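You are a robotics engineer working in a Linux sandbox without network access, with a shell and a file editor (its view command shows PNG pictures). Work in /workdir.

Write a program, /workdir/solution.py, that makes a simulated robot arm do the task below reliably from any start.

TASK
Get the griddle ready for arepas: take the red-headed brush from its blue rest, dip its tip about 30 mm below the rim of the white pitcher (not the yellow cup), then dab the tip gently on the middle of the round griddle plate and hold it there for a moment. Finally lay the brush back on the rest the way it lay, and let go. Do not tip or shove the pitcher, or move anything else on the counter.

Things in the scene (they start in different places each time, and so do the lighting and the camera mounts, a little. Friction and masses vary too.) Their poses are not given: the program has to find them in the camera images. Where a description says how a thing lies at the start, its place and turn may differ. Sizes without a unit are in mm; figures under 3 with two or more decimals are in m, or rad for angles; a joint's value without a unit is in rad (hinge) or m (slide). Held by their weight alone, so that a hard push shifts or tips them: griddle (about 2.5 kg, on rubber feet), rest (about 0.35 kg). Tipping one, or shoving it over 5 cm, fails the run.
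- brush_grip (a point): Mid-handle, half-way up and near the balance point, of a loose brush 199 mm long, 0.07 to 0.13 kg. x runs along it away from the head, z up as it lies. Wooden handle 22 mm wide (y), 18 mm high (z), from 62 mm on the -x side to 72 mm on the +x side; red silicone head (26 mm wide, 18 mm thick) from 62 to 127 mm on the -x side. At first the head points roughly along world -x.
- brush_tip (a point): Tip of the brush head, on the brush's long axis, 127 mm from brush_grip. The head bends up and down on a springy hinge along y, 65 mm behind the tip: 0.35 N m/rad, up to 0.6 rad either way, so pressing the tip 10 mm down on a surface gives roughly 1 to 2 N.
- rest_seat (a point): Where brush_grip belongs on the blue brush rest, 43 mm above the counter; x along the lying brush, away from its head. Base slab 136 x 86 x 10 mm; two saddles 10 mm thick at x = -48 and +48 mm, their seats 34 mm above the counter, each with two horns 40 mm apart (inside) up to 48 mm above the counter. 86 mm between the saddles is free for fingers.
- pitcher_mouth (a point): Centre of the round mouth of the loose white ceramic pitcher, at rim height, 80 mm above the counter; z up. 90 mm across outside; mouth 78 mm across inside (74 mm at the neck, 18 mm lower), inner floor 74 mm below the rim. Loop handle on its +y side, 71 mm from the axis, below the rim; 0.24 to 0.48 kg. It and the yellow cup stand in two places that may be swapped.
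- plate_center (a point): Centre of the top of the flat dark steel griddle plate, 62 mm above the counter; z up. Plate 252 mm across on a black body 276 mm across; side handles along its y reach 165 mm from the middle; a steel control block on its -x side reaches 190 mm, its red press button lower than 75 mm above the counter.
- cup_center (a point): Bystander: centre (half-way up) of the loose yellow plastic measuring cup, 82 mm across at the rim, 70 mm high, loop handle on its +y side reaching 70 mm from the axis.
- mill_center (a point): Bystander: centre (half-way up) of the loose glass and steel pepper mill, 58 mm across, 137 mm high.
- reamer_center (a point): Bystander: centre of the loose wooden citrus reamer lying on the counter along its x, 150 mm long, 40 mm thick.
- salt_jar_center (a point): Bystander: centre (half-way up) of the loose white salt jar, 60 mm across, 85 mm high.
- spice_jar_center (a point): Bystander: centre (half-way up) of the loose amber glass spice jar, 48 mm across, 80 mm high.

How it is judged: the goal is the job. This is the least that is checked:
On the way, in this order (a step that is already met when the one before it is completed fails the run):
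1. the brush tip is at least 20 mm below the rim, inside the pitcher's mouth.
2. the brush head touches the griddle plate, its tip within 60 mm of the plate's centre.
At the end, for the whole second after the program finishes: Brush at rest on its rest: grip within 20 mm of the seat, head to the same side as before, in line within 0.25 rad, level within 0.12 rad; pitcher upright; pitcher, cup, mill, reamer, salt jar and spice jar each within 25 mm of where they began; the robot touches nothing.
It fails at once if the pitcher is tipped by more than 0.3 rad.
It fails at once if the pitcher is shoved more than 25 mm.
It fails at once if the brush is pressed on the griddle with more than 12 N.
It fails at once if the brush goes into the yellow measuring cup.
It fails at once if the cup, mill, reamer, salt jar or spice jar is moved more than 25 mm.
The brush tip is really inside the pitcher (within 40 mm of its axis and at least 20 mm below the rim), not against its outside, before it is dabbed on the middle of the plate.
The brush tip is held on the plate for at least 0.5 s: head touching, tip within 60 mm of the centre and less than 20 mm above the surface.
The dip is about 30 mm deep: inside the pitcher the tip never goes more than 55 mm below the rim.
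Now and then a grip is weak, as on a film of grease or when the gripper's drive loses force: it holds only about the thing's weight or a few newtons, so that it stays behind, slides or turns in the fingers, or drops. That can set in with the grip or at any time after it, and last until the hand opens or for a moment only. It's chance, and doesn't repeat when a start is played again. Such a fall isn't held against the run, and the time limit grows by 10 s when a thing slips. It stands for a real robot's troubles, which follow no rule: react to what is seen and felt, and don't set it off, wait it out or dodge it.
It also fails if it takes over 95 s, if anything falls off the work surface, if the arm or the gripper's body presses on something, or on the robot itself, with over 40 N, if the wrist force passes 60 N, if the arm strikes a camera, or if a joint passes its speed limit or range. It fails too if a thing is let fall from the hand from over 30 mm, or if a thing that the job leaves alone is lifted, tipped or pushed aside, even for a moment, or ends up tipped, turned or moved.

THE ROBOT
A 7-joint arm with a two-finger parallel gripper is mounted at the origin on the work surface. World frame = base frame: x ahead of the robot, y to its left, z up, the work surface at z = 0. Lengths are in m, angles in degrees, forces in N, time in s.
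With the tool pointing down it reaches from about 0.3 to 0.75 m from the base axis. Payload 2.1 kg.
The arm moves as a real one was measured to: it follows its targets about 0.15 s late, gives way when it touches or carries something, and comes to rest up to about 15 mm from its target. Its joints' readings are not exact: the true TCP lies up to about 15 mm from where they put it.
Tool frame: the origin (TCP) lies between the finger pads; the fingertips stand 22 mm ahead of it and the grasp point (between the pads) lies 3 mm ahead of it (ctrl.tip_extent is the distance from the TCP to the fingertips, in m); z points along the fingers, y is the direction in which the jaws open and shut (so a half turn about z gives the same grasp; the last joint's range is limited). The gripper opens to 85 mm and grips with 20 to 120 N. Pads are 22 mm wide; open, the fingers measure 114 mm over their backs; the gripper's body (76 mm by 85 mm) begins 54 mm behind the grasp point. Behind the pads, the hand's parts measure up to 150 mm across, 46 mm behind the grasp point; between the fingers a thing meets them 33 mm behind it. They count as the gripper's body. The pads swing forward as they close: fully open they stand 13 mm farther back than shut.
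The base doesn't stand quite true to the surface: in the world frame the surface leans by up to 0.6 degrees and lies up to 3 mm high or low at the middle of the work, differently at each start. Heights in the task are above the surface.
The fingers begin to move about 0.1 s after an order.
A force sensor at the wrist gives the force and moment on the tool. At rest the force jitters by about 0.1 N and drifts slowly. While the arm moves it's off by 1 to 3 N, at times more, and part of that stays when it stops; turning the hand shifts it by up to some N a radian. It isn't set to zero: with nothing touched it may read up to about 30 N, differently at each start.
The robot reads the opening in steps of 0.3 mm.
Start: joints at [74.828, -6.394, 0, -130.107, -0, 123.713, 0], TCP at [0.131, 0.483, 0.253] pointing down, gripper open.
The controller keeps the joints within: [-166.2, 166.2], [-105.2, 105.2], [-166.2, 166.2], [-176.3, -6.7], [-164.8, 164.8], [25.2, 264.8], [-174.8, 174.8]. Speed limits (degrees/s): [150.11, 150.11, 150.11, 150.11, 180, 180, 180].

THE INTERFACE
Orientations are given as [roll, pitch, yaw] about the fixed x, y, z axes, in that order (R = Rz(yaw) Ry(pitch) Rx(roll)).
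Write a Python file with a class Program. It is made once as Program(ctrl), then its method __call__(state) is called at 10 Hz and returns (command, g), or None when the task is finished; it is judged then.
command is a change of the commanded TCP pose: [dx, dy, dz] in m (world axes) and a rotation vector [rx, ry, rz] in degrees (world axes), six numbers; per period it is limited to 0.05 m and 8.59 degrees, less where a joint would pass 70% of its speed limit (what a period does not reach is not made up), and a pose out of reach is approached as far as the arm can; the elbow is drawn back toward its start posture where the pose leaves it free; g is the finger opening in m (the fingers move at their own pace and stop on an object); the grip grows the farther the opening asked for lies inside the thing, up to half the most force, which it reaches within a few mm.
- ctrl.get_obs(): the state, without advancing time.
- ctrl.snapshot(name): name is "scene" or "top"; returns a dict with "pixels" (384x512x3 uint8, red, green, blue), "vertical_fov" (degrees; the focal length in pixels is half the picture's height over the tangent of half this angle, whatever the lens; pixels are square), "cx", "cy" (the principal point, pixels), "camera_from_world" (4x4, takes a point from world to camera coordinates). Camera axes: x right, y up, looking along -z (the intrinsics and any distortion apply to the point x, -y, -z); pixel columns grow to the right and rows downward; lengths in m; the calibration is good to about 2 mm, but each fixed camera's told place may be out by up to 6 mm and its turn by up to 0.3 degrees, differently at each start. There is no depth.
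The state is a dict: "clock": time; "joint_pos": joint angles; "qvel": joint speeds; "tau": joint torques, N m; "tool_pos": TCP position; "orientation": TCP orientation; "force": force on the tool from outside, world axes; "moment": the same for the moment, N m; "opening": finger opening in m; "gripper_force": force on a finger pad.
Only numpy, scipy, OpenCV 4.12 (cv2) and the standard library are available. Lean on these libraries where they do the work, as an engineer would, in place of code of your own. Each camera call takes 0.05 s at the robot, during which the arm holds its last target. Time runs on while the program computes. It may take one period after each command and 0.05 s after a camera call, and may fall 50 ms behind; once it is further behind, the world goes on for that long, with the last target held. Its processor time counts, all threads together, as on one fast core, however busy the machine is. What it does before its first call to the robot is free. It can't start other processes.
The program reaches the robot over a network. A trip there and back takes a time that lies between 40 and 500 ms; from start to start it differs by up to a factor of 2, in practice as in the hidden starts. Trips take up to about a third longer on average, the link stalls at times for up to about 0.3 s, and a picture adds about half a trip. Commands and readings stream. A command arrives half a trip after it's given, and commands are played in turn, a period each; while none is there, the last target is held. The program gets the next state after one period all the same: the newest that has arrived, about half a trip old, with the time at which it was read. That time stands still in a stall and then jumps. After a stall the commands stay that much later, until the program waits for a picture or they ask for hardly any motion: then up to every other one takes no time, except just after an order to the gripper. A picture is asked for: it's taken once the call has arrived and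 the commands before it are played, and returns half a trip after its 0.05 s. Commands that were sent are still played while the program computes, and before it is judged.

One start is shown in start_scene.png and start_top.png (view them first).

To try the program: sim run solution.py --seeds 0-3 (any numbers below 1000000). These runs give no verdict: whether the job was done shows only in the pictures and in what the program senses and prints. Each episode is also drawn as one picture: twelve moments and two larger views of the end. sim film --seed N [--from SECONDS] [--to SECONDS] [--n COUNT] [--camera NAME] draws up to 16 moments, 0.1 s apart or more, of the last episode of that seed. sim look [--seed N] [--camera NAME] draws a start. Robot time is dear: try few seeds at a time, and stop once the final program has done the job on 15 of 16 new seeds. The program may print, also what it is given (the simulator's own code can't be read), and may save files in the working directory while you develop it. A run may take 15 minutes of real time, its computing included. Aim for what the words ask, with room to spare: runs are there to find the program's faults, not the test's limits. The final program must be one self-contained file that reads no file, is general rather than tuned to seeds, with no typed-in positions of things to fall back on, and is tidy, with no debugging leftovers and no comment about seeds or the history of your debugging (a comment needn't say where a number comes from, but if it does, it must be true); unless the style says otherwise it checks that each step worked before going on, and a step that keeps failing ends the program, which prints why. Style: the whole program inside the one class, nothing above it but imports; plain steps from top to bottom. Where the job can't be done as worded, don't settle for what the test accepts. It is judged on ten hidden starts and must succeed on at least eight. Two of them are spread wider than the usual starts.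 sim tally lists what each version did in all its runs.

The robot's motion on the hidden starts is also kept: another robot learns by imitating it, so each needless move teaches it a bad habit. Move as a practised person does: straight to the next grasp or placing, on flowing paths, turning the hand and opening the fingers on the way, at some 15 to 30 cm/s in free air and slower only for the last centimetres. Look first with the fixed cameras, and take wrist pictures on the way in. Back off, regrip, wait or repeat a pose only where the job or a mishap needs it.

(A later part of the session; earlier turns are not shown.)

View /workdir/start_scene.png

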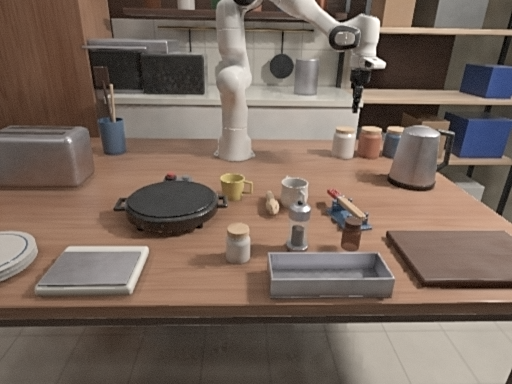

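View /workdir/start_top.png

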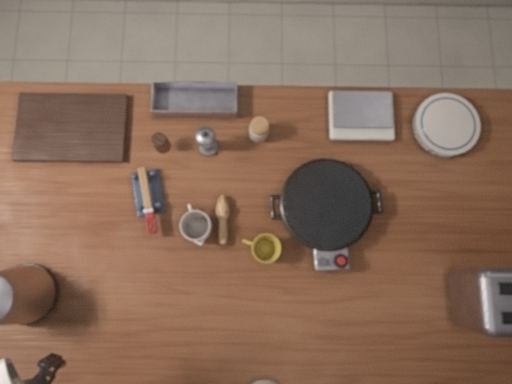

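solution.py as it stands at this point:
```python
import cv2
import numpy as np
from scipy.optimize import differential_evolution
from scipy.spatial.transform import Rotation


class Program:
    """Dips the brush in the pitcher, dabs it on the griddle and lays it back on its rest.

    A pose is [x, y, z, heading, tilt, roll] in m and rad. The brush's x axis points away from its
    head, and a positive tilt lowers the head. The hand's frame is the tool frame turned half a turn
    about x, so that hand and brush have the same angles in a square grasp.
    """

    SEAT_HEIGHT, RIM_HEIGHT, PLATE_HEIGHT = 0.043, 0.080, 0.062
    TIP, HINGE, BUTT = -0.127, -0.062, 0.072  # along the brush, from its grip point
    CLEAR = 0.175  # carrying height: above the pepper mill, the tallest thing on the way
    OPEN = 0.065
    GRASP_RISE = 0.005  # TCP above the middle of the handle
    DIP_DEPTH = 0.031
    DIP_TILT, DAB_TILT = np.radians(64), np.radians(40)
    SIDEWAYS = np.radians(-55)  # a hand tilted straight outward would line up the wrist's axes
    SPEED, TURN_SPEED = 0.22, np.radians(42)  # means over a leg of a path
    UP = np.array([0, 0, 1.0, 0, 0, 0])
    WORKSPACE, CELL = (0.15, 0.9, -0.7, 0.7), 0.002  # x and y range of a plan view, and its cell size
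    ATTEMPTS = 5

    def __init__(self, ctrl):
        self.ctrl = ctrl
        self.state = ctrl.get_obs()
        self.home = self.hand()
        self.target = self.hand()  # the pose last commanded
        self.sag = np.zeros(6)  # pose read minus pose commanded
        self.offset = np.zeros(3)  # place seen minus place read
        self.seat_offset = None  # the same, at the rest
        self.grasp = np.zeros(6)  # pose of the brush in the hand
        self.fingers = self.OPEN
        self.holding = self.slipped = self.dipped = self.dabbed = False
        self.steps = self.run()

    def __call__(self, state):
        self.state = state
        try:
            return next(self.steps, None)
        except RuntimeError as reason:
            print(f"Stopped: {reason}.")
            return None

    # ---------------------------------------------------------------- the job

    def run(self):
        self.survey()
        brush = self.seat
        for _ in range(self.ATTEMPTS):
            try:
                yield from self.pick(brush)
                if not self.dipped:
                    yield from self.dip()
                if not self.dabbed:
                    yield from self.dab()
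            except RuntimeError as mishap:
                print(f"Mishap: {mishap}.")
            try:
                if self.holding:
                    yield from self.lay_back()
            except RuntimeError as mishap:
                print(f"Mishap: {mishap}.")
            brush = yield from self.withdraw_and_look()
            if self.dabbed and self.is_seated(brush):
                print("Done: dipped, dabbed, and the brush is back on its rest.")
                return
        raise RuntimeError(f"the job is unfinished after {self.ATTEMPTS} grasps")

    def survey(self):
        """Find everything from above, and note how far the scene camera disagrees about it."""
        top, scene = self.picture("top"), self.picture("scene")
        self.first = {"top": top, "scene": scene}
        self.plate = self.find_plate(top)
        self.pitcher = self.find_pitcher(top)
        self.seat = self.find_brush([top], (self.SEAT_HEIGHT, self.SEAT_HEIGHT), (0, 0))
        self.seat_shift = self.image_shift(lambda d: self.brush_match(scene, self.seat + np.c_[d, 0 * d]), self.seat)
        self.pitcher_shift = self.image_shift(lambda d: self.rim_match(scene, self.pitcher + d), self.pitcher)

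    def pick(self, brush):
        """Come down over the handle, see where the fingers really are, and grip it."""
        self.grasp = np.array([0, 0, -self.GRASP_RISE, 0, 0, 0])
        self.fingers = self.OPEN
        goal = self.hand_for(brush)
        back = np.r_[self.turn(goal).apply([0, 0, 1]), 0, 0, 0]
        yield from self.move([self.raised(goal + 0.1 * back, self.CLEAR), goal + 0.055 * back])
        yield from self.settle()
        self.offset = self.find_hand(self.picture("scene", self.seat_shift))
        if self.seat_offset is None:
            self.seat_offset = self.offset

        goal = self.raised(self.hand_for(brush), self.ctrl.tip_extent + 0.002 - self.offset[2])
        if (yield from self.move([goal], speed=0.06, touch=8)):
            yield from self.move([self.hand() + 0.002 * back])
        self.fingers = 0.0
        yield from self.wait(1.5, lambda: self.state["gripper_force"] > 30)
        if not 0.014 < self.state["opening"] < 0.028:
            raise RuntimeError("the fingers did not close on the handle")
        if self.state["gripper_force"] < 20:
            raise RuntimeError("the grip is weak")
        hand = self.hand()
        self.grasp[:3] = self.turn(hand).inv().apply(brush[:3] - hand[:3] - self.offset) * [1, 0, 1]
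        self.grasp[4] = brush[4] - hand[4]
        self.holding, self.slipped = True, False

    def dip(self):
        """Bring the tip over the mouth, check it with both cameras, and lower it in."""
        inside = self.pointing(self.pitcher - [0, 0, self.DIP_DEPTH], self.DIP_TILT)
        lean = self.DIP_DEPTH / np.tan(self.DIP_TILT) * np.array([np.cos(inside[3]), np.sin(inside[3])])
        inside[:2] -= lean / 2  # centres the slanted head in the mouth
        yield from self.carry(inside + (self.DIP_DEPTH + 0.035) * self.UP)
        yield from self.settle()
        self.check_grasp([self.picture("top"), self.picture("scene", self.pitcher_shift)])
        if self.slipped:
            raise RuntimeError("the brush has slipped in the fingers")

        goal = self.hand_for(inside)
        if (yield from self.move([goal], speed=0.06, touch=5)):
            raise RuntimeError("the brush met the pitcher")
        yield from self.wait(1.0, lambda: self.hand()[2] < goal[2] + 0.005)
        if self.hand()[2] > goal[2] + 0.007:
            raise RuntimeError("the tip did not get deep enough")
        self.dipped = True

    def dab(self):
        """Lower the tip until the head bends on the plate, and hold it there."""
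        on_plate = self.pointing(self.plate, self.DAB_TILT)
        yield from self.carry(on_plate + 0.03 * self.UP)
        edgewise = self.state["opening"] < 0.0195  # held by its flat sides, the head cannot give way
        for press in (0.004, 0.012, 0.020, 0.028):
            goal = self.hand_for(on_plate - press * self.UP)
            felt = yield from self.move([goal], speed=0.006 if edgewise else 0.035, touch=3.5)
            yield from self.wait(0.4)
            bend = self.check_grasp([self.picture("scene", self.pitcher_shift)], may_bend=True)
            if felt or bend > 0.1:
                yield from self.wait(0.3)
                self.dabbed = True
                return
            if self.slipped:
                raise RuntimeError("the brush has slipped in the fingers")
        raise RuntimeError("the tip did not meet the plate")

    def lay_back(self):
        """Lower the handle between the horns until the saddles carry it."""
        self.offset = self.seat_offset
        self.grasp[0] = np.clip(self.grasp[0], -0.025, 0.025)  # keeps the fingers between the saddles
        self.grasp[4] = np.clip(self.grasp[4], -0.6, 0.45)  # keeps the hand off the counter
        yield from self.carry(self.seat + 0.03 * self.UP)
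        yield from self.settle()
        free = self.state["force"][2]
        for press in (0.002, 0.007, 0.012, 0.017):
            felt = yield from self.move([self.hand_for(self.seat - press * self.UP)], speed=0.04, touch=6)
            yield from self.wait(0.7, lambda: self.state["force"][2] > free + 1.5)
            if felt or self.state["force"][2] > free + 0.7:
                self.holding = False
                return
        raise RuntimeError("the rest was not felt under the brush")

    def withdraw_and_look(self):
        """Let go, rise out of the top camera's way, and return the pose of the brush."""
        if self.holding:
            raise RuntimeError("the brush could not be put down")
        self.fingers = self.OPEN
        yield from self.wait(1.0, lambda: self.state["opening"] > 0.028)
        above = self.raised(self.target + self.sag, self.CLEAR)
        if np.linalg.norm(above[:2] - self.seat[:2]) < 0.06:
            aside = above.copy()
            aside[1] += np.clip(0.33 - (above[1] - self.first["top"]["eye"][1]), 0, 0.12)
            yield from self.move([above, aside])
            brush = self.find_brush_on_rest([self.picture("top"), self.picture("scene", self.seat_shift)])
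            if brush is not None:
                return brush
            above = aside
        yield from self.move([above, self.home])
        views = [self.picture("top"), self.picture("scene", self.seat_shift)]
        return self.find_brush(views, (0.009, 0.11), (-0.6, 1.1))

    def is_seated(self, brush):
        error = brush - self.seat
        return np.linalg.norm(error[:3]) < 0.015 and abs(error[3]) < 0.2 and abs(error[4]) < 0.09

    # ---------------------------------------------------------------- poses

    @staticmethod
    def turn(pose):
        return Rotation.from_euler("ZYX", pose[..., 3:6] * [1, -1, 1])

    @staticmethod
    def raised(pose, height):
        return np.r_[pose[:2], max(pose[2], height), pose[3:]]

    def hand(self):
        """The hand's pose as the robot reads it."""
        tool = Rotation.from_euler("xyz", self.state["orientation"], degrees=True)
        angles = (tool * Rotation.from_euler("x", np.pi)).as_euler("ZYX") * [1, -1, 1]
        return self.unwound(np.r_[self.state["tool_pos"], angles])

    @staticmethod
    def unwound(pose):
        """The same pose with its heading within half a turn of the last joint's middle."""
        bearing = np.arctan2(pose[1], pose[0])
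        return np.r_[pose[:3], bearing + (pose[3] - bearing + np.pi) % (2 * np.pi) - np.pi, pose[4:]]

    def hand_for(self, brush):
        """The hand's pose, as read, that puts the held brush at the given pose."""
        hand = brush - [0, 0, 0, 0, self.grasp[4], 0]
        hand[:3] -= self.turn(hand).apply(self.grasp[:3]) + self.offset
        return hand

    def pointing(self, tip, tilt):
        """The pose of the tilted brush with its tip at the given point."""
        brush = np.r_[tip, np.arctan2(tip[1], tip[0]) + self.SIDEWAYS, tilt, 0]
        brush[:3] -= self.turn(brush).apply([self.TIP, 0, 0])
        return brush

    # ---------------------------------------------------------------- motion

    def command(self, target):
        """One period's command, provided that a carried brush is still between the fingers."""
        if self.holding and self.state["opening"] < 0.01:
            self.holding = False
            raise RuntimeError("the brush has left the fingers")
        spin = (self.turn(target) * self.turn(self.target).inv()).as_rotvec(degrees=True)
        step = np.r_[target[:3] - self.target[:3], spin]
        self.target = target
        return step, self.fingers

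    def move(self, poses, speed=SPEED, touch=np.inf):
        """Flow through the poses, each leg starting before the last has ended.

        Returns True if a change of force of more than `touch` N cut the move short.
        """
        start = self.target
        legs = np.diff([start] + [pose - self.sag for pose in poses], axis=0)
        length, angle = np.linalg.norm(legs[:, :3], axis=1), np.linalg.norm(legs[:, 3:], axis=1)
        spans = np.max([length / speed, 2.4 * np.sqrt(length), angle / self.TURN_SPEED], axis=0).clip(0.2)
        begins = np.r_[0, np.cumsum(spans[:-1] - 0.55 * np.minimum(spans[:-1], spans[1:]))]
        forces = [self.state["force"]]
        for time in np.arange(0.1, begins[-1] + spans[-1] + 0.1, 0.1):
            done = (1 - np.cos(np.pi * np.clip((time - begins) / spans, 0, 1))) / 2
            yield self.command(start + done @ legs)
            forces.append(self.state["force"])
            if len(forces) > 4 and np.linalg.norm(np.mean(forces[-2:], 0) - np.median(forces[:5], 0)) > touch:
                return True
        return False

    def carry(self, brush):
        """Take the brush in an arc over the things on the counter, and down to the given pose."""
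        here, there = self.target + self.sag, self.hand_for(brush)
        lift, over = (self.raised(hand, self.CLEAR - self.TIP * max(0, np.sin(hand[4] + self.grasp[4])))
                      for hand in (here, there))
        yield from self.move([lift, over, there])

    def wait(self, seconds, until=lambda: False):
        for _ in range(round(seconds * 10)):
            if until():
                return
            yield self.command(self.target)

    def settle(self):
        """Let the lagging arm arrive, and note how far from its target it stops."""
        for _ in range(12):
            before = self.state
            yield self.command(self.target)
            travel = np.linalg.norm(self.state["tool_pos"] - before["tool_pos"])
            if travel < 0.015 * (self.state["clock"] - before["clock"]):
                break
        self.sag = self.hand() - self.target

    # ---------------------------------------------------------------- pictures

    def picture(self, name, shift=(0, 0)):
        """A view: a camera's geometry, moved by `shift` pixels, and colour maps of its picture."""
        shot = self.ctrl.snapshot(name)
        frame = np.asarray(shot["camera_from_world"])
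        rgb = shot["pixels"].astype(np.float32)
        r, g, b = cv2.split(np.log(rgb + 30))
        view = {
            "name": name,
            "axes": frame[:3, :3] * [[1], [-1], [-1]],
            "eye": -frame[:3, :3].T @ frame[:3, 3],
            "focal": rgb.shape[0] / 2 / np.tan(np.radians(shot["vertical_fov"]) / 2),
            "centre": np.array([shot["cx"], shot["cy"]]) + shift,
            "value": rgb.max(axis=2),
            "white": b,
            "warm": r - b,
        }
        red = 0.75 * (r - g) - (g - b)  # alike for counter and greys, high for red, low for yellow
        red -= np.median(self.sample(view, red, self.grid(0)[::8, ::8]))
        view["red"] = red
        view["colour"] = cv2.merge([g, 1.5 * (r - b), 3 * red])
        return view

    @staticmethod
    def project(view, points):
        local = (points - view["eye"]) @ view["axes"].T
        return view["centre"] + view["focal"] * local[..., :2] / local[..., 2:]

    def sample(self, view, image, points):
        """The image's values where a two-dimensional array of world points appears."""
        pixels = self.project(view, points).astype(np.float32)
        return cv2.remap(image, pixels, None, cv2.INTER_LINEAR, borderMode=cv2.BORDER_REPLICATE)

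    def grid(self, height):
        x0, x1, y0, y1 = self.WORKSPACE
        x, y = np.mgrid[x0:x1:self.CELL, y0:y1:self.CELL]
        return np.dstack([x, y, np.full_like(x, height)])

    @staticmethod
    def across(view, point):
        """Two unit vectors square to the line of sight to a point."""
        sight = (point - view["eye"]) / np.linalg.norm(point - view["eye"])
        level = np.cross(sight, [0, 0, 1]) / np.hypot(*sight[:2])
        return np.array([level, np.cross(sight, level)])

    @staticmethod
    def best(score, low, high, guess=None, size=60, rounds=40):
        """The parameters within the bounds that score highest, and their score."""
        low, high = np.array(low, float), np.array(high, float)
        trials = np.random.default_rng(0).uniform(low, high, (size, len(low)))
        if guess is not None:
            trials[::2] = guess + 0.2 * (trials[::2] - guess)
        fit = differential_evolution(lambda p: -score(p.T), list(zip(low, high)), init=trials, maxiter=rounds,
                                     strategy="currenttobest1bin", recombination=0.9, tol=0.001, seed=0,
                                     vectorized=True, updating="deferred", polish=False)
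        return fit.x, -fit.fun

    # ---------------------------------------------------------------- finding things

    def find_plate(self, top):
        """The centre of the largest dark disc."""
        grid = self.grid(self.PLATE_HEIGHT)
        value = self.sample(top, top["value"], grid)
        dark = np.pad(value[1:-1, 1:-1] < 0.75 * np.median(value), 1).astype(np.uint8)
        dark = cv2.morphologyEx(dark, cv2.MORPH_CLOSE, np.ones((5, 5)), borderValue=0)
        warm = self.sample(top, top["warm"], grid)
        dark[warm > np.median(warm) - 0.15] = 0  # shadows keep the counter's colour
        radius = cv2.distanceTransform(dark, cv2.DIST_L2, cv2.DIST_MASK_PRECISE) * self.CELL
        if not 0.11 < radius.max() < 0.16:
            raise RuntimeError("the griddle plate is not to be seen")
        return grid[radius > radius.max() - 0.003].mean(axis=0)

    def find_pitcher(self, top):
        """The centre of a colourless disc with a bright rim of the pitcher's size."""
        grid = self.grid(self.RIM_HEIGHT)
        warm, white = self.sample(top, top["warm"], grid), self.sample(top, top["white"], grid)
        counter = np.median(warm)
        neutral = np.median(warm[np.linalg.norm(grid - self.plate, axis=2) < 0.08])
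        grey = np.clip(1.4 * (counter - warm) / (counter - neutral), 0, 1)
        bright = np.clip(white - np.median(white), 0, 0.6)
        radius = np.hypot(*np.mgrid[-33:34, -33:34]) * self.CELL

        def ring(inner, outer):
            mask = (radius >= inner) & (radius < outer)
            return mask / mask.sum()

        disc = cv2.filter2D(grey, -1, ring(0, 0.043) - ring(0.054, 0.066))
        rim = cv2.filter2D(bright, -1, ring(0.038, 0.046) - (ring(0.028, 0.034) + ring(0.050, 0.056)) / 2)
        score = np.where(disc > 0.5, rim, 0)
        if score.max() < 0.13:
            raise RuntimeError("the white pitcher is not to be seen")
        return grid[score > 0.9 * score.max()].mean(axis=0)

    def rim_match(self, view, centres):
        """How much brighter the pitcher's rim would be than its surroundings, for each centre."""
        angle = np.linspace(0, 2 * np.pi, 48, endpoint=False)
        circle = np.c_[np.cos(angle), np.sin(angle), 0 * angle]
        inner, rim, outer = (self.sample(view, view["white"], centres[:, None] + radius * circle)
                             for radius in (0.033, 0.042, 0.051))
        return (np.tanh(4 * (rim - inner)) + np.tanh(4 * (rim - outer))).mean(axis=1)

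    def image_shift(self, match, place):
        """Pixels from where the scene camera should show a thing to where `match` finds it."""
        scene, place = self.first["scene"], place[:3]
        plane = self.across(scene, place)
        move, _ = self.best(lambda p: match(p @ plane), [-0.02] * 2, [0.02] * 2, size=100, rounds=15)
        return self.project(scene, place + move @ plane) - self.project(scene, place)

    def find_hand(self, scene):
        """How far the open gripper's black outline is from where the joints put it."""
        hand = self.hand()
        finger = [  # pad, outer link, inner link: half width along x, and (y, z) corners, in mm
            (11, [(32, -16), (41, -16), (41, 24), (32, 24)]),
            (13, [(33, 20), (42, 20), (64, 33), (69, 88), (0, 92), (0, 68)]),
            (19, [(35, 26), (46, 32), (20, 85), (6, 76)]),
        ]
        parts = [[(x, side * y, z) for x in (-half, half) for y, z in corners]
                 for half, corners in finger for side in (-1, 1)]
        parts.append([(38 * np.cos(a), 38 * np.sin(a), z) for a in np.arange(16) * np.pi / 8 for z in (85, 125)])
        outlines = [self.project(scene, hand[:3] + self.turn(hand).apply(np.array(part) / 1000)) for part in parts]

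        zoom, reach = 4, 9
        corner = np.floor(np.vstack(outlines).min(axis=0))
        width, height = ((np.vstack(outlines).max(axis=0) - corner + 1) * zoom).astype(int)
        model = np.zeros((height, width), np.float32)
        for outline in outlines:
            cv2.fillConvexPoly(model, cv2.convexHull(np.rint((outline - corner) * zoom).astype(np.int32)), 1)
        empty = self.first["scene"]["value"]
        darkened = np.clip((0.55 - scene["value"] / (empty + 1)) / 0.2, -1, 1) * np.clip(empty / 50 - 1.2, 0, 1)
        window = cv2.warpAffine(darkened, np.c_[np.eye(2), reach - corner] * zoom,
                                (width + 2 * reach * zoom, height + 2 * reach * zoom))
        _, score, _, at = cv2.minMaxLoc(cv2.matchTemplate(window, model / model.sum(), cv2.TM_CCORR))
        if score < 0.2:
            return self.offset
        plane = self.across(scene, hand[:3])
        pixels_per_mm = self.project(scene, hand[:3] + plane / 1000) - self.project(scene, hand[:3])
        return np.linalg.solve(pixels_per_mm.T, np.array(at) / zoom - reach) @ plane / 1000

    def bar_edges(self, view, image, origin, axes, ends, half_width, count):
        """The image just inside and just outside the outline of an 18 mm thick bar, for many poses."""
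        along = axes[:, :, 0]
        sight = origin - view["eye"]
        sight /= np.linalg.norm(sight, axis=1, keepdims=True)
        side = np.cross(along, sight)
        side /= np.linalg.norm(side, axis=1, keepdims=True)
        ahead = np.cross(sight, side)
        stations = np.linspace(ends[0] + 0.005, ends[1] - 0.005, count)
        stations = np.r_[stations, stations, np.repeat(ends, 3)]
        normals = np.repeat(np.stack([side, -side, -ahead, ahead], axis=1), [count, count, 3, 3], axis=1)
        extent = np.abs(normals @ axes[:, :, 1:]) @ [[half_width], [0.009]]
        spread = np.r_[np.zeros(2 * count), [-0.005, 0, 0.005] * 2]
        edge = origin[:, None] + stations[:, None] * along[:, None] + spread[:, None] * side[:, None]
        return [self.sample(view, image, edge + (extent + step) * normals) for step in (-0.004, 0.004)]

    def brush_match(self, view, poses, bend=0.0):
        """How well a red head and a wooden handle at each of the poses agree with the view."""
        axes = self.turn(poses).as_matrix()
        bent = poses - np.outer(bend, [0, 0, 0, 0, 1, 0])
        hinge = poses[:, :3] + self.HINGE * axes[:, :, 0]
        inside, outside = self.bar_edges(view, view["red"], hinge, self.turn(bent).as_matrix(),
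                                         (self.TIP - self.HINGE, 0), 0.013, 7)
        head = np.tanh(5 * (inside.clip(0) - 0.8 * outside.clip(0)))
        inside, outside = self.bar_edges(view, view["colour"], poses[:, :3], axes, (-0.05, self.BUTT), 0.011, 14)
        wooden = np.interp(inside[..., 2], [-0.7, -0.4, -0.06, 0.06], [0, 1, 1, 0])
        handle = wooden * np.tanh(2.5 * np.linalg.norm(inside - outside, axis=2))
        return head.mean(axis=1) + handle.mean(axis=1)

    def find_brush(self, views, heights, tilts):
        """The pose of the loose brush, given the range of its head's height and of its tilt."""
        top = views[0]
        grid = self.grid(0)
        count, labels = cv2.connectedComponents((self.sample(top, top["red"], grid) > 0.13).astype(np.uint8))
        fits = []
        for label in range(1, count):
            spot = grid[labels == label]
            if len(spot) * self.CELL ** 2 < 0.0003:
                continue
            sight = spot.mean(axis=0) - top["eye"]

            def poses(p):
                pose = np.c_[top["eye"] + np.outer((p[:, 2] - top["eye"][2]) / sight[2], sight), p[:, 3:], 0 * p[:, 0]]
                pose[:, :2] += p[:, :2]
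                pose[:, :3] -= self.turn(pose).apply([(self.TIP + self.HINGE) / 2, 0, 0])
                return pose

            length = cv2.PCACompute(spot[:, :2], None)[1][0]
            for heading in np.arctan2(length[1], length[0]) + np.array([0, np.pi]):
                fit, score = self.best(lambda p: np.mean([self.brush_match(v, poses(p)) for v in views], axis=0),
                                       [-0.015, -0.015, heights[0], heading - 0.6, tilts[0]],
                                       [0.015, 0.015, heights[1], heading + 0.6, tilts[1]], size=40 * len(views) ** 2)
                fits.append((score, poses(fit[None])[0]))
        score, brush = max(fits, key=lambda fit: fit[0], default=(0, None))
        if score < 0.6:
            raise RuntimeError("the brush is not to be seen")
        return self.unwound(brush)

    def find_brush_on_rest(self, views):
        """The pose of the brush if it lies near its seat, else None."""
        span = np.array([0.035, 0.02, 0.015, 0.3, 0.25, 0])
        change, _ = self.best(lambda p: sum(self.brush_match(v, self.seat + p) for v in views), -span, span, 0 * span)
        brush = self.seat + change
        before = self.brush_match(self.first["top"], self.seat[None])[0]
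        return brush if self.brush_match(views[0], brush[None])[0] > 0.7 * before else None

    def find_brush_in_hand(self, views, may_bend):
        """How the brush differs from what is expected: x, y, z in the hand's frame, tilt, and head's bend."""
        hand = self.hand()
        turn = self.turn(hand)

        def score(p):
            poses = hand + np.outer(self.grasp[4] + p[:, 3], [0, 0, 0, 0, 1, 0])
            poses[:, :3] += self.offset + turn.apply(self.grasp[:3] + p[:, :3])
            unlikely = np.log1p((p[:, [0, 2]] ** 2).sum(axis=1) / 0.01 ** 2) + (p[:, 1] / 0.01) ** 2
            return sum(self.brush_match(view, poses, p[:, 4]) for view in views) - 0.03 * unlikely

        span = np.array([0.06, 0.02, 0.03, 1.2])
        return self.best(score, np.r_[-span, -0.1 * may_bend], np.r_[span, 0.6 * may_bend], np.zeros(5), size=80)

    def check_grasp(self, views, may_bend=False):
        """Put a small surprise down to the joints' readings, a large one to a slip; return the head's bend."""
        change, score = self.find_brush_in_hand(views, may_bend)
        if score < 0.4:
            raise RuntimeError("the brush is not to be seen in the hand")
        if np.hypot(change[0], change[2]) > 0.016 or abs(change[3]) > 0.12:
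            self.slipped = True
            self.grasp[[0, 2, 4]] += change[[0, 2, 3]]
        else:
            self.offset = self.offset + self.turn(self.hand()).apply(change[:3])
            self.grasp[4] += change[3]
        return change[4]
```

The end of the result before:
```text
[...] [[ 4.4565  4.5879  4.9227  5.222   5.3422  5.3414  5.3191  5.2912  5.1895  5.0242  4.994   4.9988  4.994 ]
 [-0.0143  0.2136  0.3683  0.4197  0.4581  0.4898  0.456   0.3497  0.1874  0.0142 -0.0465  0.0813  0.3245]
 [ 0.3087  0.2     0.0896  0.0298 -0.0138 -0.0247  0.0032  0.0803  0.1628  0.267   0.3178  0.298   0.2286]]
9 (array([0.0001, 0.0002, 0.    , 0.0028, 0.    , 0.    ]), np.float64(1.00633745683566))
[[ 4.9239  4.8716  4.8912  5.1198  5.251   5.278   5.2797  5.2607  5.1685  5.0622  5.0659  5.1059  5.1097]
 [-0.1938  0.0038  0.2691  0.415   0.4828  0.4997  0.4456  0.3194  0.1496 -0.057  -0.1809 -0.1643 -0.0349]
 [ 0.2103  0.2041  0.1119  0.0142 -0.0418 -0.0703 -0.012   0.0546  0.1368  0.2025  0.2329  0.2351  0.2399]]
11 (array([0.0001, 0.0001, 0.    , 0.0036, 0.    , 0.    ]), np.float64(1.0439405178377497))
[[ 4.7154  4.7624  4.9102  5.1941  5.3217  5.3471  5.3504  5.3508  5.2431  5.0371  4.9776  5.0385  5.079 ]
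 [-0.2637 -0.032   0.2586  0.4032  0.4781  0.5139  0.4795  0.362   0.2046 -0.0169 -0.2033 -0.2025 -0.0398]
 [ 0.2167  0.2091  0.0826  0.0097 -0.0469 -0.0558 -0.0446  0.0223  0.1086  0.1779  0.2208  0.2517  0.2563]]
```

```bash
cd /workdir; cat > ed.py <<'E'
def sub(*pairs):
    s=open('/workdir/solution.py').read()
    for a,b in zip(pairs[::2],pairs[1::2]):
        assert s.count(a)==1,(s.count(a),a)
        s=s.replace(a,b)
    open('/workdir/solution.py','w').write(s)
E
python3 - <<'E'
from ed import sub
sub('''        return [self.sample(view, image, edge + (extent + step) * normals) for step in (-0.004, 0.004)]''',
'''        return [self.sample(view, image, edge + out * normals) for out in (0, extent - 0.004, extent + 0.004)]''',
'The image just inside and just outside the outline of an 18 mm thick bar, for many poses.','The image on the axis of an 18 mm thick bar, just inside its outline and just outside, per pose.',
'inside, outside = self.bar_edges(view, view["red"], hinge, self.turn(bent).as_matrix(),\n','_, inside, outside = self.bar_edges(view, view["red"], hinge, self.turn(bent).as_matrix(),\n   ',
'''        inside, outside = self.bar_edges(view, view["colour"], poses[:, :3], axes, (-0.05, self.BUTT), 0.011, 14)
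        wooden = np.interp(inside[..., 2], [-0.7, -0.4, -0.06, 0.06], [0, 1, 1, 0])
''','''        middle, inside, outside = self.bar_edges(view, view["colour"], poses[:, :3], axes,
                                                 (-0.05, self.BUTT), 0.011, 14)
        wooden = (np.interp(middle[..., 1], [-0.3, -0.15], [0, 1])
                  * np.interp(middle[..., 2], [-0.7, -0.4, 0.03, 0.12], [0, 1, 1, 0]))
''',
'''        red -= np.median(self.sample(view, red, self.grid(0)[::8, ::8]))
        view["red"] = red
        view["colour"] = cv2.merge([g, 1.5 * (r - b), 3 * red])
''','''        counter = self.grid(0)[::8, ::8]
        for key, image in (("red", red), ("warm", r - b)):
            view[key] = image - np.median(self.sample(view, image, counter))
        view["colour"] = cv2.merge([g, 1.5 * view["warm"], 3 * view["red"]])
''','            "warm": r - b,\n','',
'''        warm = self.sample(top, top["warm"], grid)
        dark[warm > np.median(warm) - 0.15] = 0''','''        dark[self.sample(top, top["warm"], grid) > -0.15] = 0''',
'''        counter = np.median(warm)
''','','1.4 * (counter - warm) / (counter - neutral)','1.4 * warm / neutral',
'self.image_shift(lambda d: self.brush_match(scene, self.seat + np.c_[d, 0 * d]), self.seat)','self.image_shift(scene, self.handle_match, self.seat[:3])',
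'self.image_shift(lambda d: self.rim_match(scene, self.pitcher + d), self.pitcher)','self.image_shift(scene, self.rim_match, self.pitcher)',
'''    def image_shift(self, match, place):''','''    def handle_match(self, view, grips):
        """How well the top of the seated handle would stand out from the rest, for each grip point."""
        x = np.linspace(-0.045, self.BUTT - 0.005, 16)
        x, side = np.r_[x, x], np.repeat([-1, 1], len(x))
        wood = view["colour"][..., 0] + view["colour"][..., 1]
        inside, outside = (
            self.sample(view, wood, grips[:, None] + self.turn(self.seat).apply(np.c_[x, side * y, 0 * x + z]))
            for y, z in ((0.007, 0.009), (0.017, 0.009)))
        poses = np.c_[grips, np.tile(self.seat[3:], (len(grips), 1))]
        return np.tanh(2 * (inside - outside)).mean(axis=1) + self.brush_match(view, poses)

    def image_shift(self, scene, match, place):''',
'''        scene, place = self.first["scene"], place[:3]
''','','match(p @ plane), [-0.02] * 2, [0.02] * 2, size=100, rounds=15)','match(scene, place + p @ plane), [-0.02] * 2, [0.02] * 2, size=100, rounds=15)')
E
python3 off.py
```

View /workdir/pics/z.png

```text
0 0.35 [ 0.5712 -0.3709] [0.5297 0.0323] [0.5031 0.4349 0.333 ] [1.1873] [-3.  -5.8] [-0.4 -3.7]
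1 0.34 [ 0.5228 -0.1565] [0.5326 0.102 ] [ 0.5203  0.3935 -0.3281] [1.5821] [-2.5  1.1] [-2.8  2.5]
2 0.33 [ 0.5634 -0.2784] [0.5277 0.0557] [0.6288 0.277  0.4652] [1.4104] [-2.9 -2.1] [0.4 0.5]
3 0.35 [ 0.5412 -0.3237] [0.417 0.047] [ 0.6607  0.2427 -0.2392] [1.5552] [ 1.2 -0.5] [1.4 2.1]
4 0.35 [ 0.5667 -0.1845] [0.4256 0.0432] [0.5508 0.2788 0.4926] [1.3679] [-1.1 -2.6] [-0.5 -2. ]
5 0.33 [ 0.5391 -0.3005] [0.567 0.006] [ 0.5561  0.426  -0.0998] [1.29] [-1.3 -1.4] [-1.2  0.5]
6 0.33 [ 0.4118 -0.2223] [ 0.7006 -0.01  ] [ 0.5325  0.4163 -0.4342] [1.2582] [ 0.1 -0.5] [-0.3  0.9]
7 0.3 [ 0.5032 -0.2133] [0.47  0.072] [0.5887 0.3809 0.4934] [1.5301] [-0.8 -2.7] [ 1.7 -1. ]
8 0.3 [ 0.4696 -0.2378] [0.5923 0.0497] [ 0.5068  0.3455 -0.2062] [1.5188] [1.4 2.4] [1.5 2.4]
9 0.31 [ 0.5073 -0.3479] [0.6303 0.1583] [ 0.5195  0.3833 -0.1972] [1.3633] [-1.1 -0.9] [ 0.  -0.4]
10 0.3 [ 0.532 -0.256] [0.5283 0.1723] [ 0.5709  0.3294 -0.384 ] [1.3474] [ 1.2 -0.2] [1.8 0. ]
11 0.3 [ 0.4454 -0.3078] [ 0.496 -0.025] [0.5249 0.3393 0.2155] [1.1615] [-2.  1.] [-1.6  1.7]
12 0.29 [ 0.5193 -0.1247] [0.393 0.202] [ 0.569   0.3655 -0.013 ] [1.2028] [-1.5  1.6] [1.9 3.7]
13 0.3 [ 0.5044 -0.2221] [0.525 0.108] [0.4656 0.3776 0.0013] [1.5193] [-1.8 -0.5] [-0.3 -0.1]
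off [ 0.0068  0.0127 -0.0041]
[-0.0063 -0.      0.0007  0.      0.0124  0.    ]
predip [ 0.0064 -0.0074  0.0001 -0.0263  0.    ] 1.7247241852763937 0.09558490300000066
predab [ 0.0096  0.002   0.0028 -0.0005  0.0025] 1.2150395158106972 0.059058407999999396
dab [ 0.0084 -0.0009  0.0006 -0.0073  0.3159] 1.2244765610546096 0.058847278
off [0.001  0.0059 0.0011]
[ 0.0014 -0.     -0.004   0.      0.0128  0.    ]
predip [ 0.001  -0.007   0.0064 -0.0419  0.    ] 1.7879314560005317 0.07574970099999945
predab [-0.0002  0.001   0.0027 -0.0025 -0.098 ] 1.1647652788253282 0.056947887999999836
dab [-0.0027 -0.0015  0.0034 -0.0204  0.2714] 1.1917882986877009 0.05632409799999927
```

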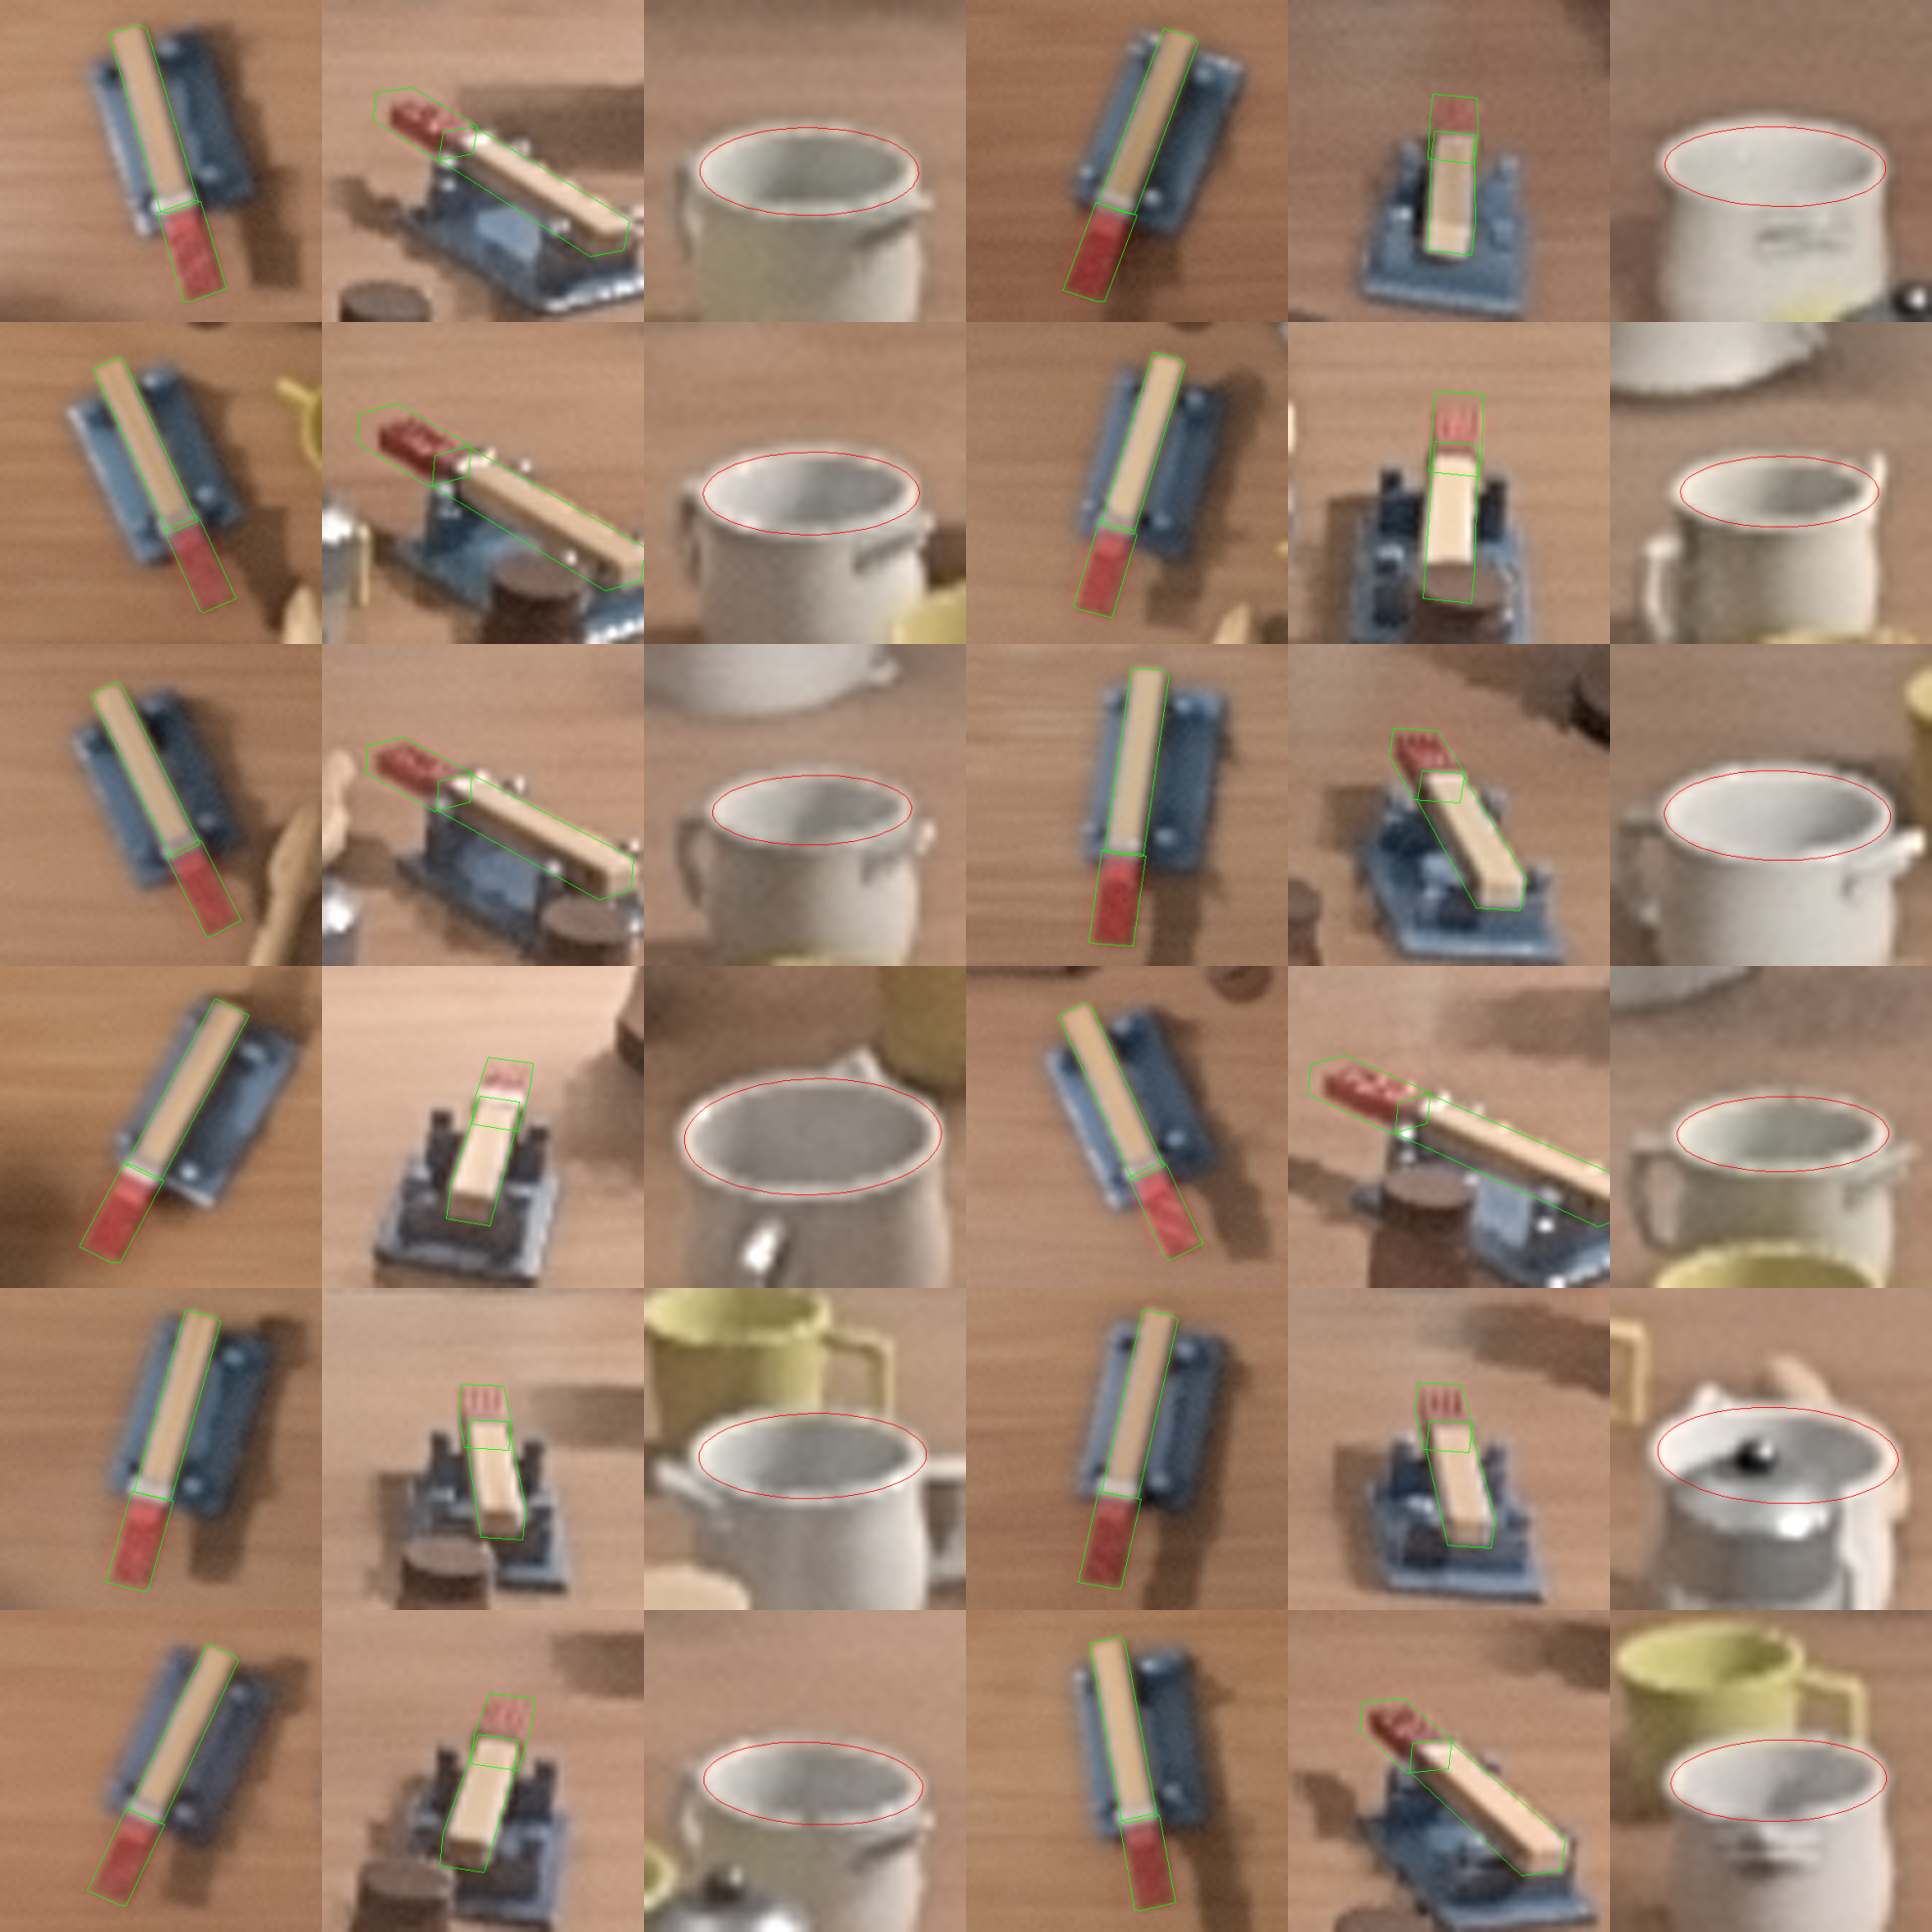

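```bash
cd /workdir; python3 - <<'E'
from ed import sub
s=open('solution.py').read()
a=s.index('    def handle_match');b=s.index('    def image_shift')
sub(s[a:b],'''    def head_match(self, view, grips):
        """How red the top of the seated brush's head would be, for each grip point."""
        face = [(x, y, 0.004) for x in np.linspace(self.TIP, self.HINGE, 9) for y in (-0.012, -0.004, 0.004, 0.012)]
        return self.sample(view, view["red"], grips[:, None] + self.turn(self.seat).apply(face)).mean(axis=1)

''','self.handle_match','self.head_match')
E
python3 off.py
```

View /workdir/pics/z.png

```text
0 0.26 [ 0.5712 -0.3709] [0.5297 0.0323] [0.5031 0.4349 0.333 ] [1.1873] [-3.1 -4.8] [-0.4 -3.7]
1 0.26 [ 0.5228 -0.1565] [0.5326 0.102 ] [ 0.5203  0.3935 -0.3281] [1.5821] [-1.7 -0. ] [-2.8  2.5]
2 0.25 [ 0.5634 -0.2784] [0.5277 0.0557] [0.6288 0.277  0.4652] [1.4104] [-1.8 -0.4] [0.4 0.5]
3 0.25 [ 0.5412 -0.3237] [0.417 0.047] [ 0.6607  0.2427 -0.2392] [1.5552] [ 0.7 -0.3] [1.4 2.1]
4 0.25 [ 0.5667 -0.1845] [0.4256 0.0432] [0.5508 0.2788 0.4926] [1.3679] [-1.7 -2.3] [-0.5 -2. ]
5 0.24 [ 0.5391 -0.3005] [0.567 0.006] [ 0.5561  0.426  -0.0998] [1.29] [-1.9 -2.1] [-1.2  0.5]
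6 0.26 [ 0.4118 -0.2223] [ 0.7006 -0.01  ] [ 0.5325  0.4163 -0.4342] [1.2582] [ 0.6 -2. ] [-0.3  0.9]
7 0.26 [ 0.5032 -0.2133] [0.47  0.072] [0.5887 0.3809 0.4934] [1.5301] [-1.  -1.5] [ 1.7 -1. ]
8 0.26 [ 0.4696 -0.2378] [0.5923 0.0497] [ 0.5068  0.3455 -0.2062] [1.5188] [0.7 1.2] [1.5 2.4]
9 0.27 [ 0.5073 -0.3479] [0.6303 0.1583] [ 0.5195  0.3833 -0.1972] [1.3633] [-1.6 -2. ] [ 0.  -0.4]
10 0.26 [ 0.532 -0.256] [0.5283 0.1723] [ 0.5709  0.3294 -0.384 ] [1.3474] [ 1.4 -2. ] [1.8 0. ]
11 0.25 [ 0.4454 -0.3078] [ 0.496 -0.025] [0.5249 0.3393 0.2155] [1.1615] [-2.9  1.4] [-1.6  1.7]
12 0.27 [ 0.5193 -0.1247] [0.393 0.202] [ 0.569   0.3655 -0.013 ] [1.2028] [-2.2  1. ] [1.9 3.7]
13 0.27 [ 0.5044 -0.2221] [0.525 0.108] [0.4656 0.3776 0.0013] [1.5193] [-2.1 -1.3] [-0.3 -0.1]
off [ 0.0051  0.012  -0.0005]
[-0.0043 -0.     -0.0029  0.      0.0124  0.    ]
predip [ 0.0036 -0.0063  0.0022 -0.0114  0.    ] 1.7435406862576386 0.08895796599999972
predab [0.005  0.0002 0.0021 0.0041 0.0025] 1.2248938986232276 0.056216628999999685
dab [0.0029 0.0007 0.0015 0.0025 0.3862] 1.2336195858786698 0.0656470149999997
off [0.001  0.0074 0.0019]
[ 0.0006 -0.     -0.0048  0.      0.0128  0.    ]
predip [ 0.0018 -0.0077  0.0059 -0.0422  0.    ] 1.7850662647799438 0.08476417799999947
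predab [ 0.0013  0.0012  0.0018 -0.0097 -0.0995] 1.165629942325374 0.06001186700000005
dab [-0.0015 -0.0014  0.0028 -0.0139  0.285 ] 1.1943641263803826 0.052150840000000365
```

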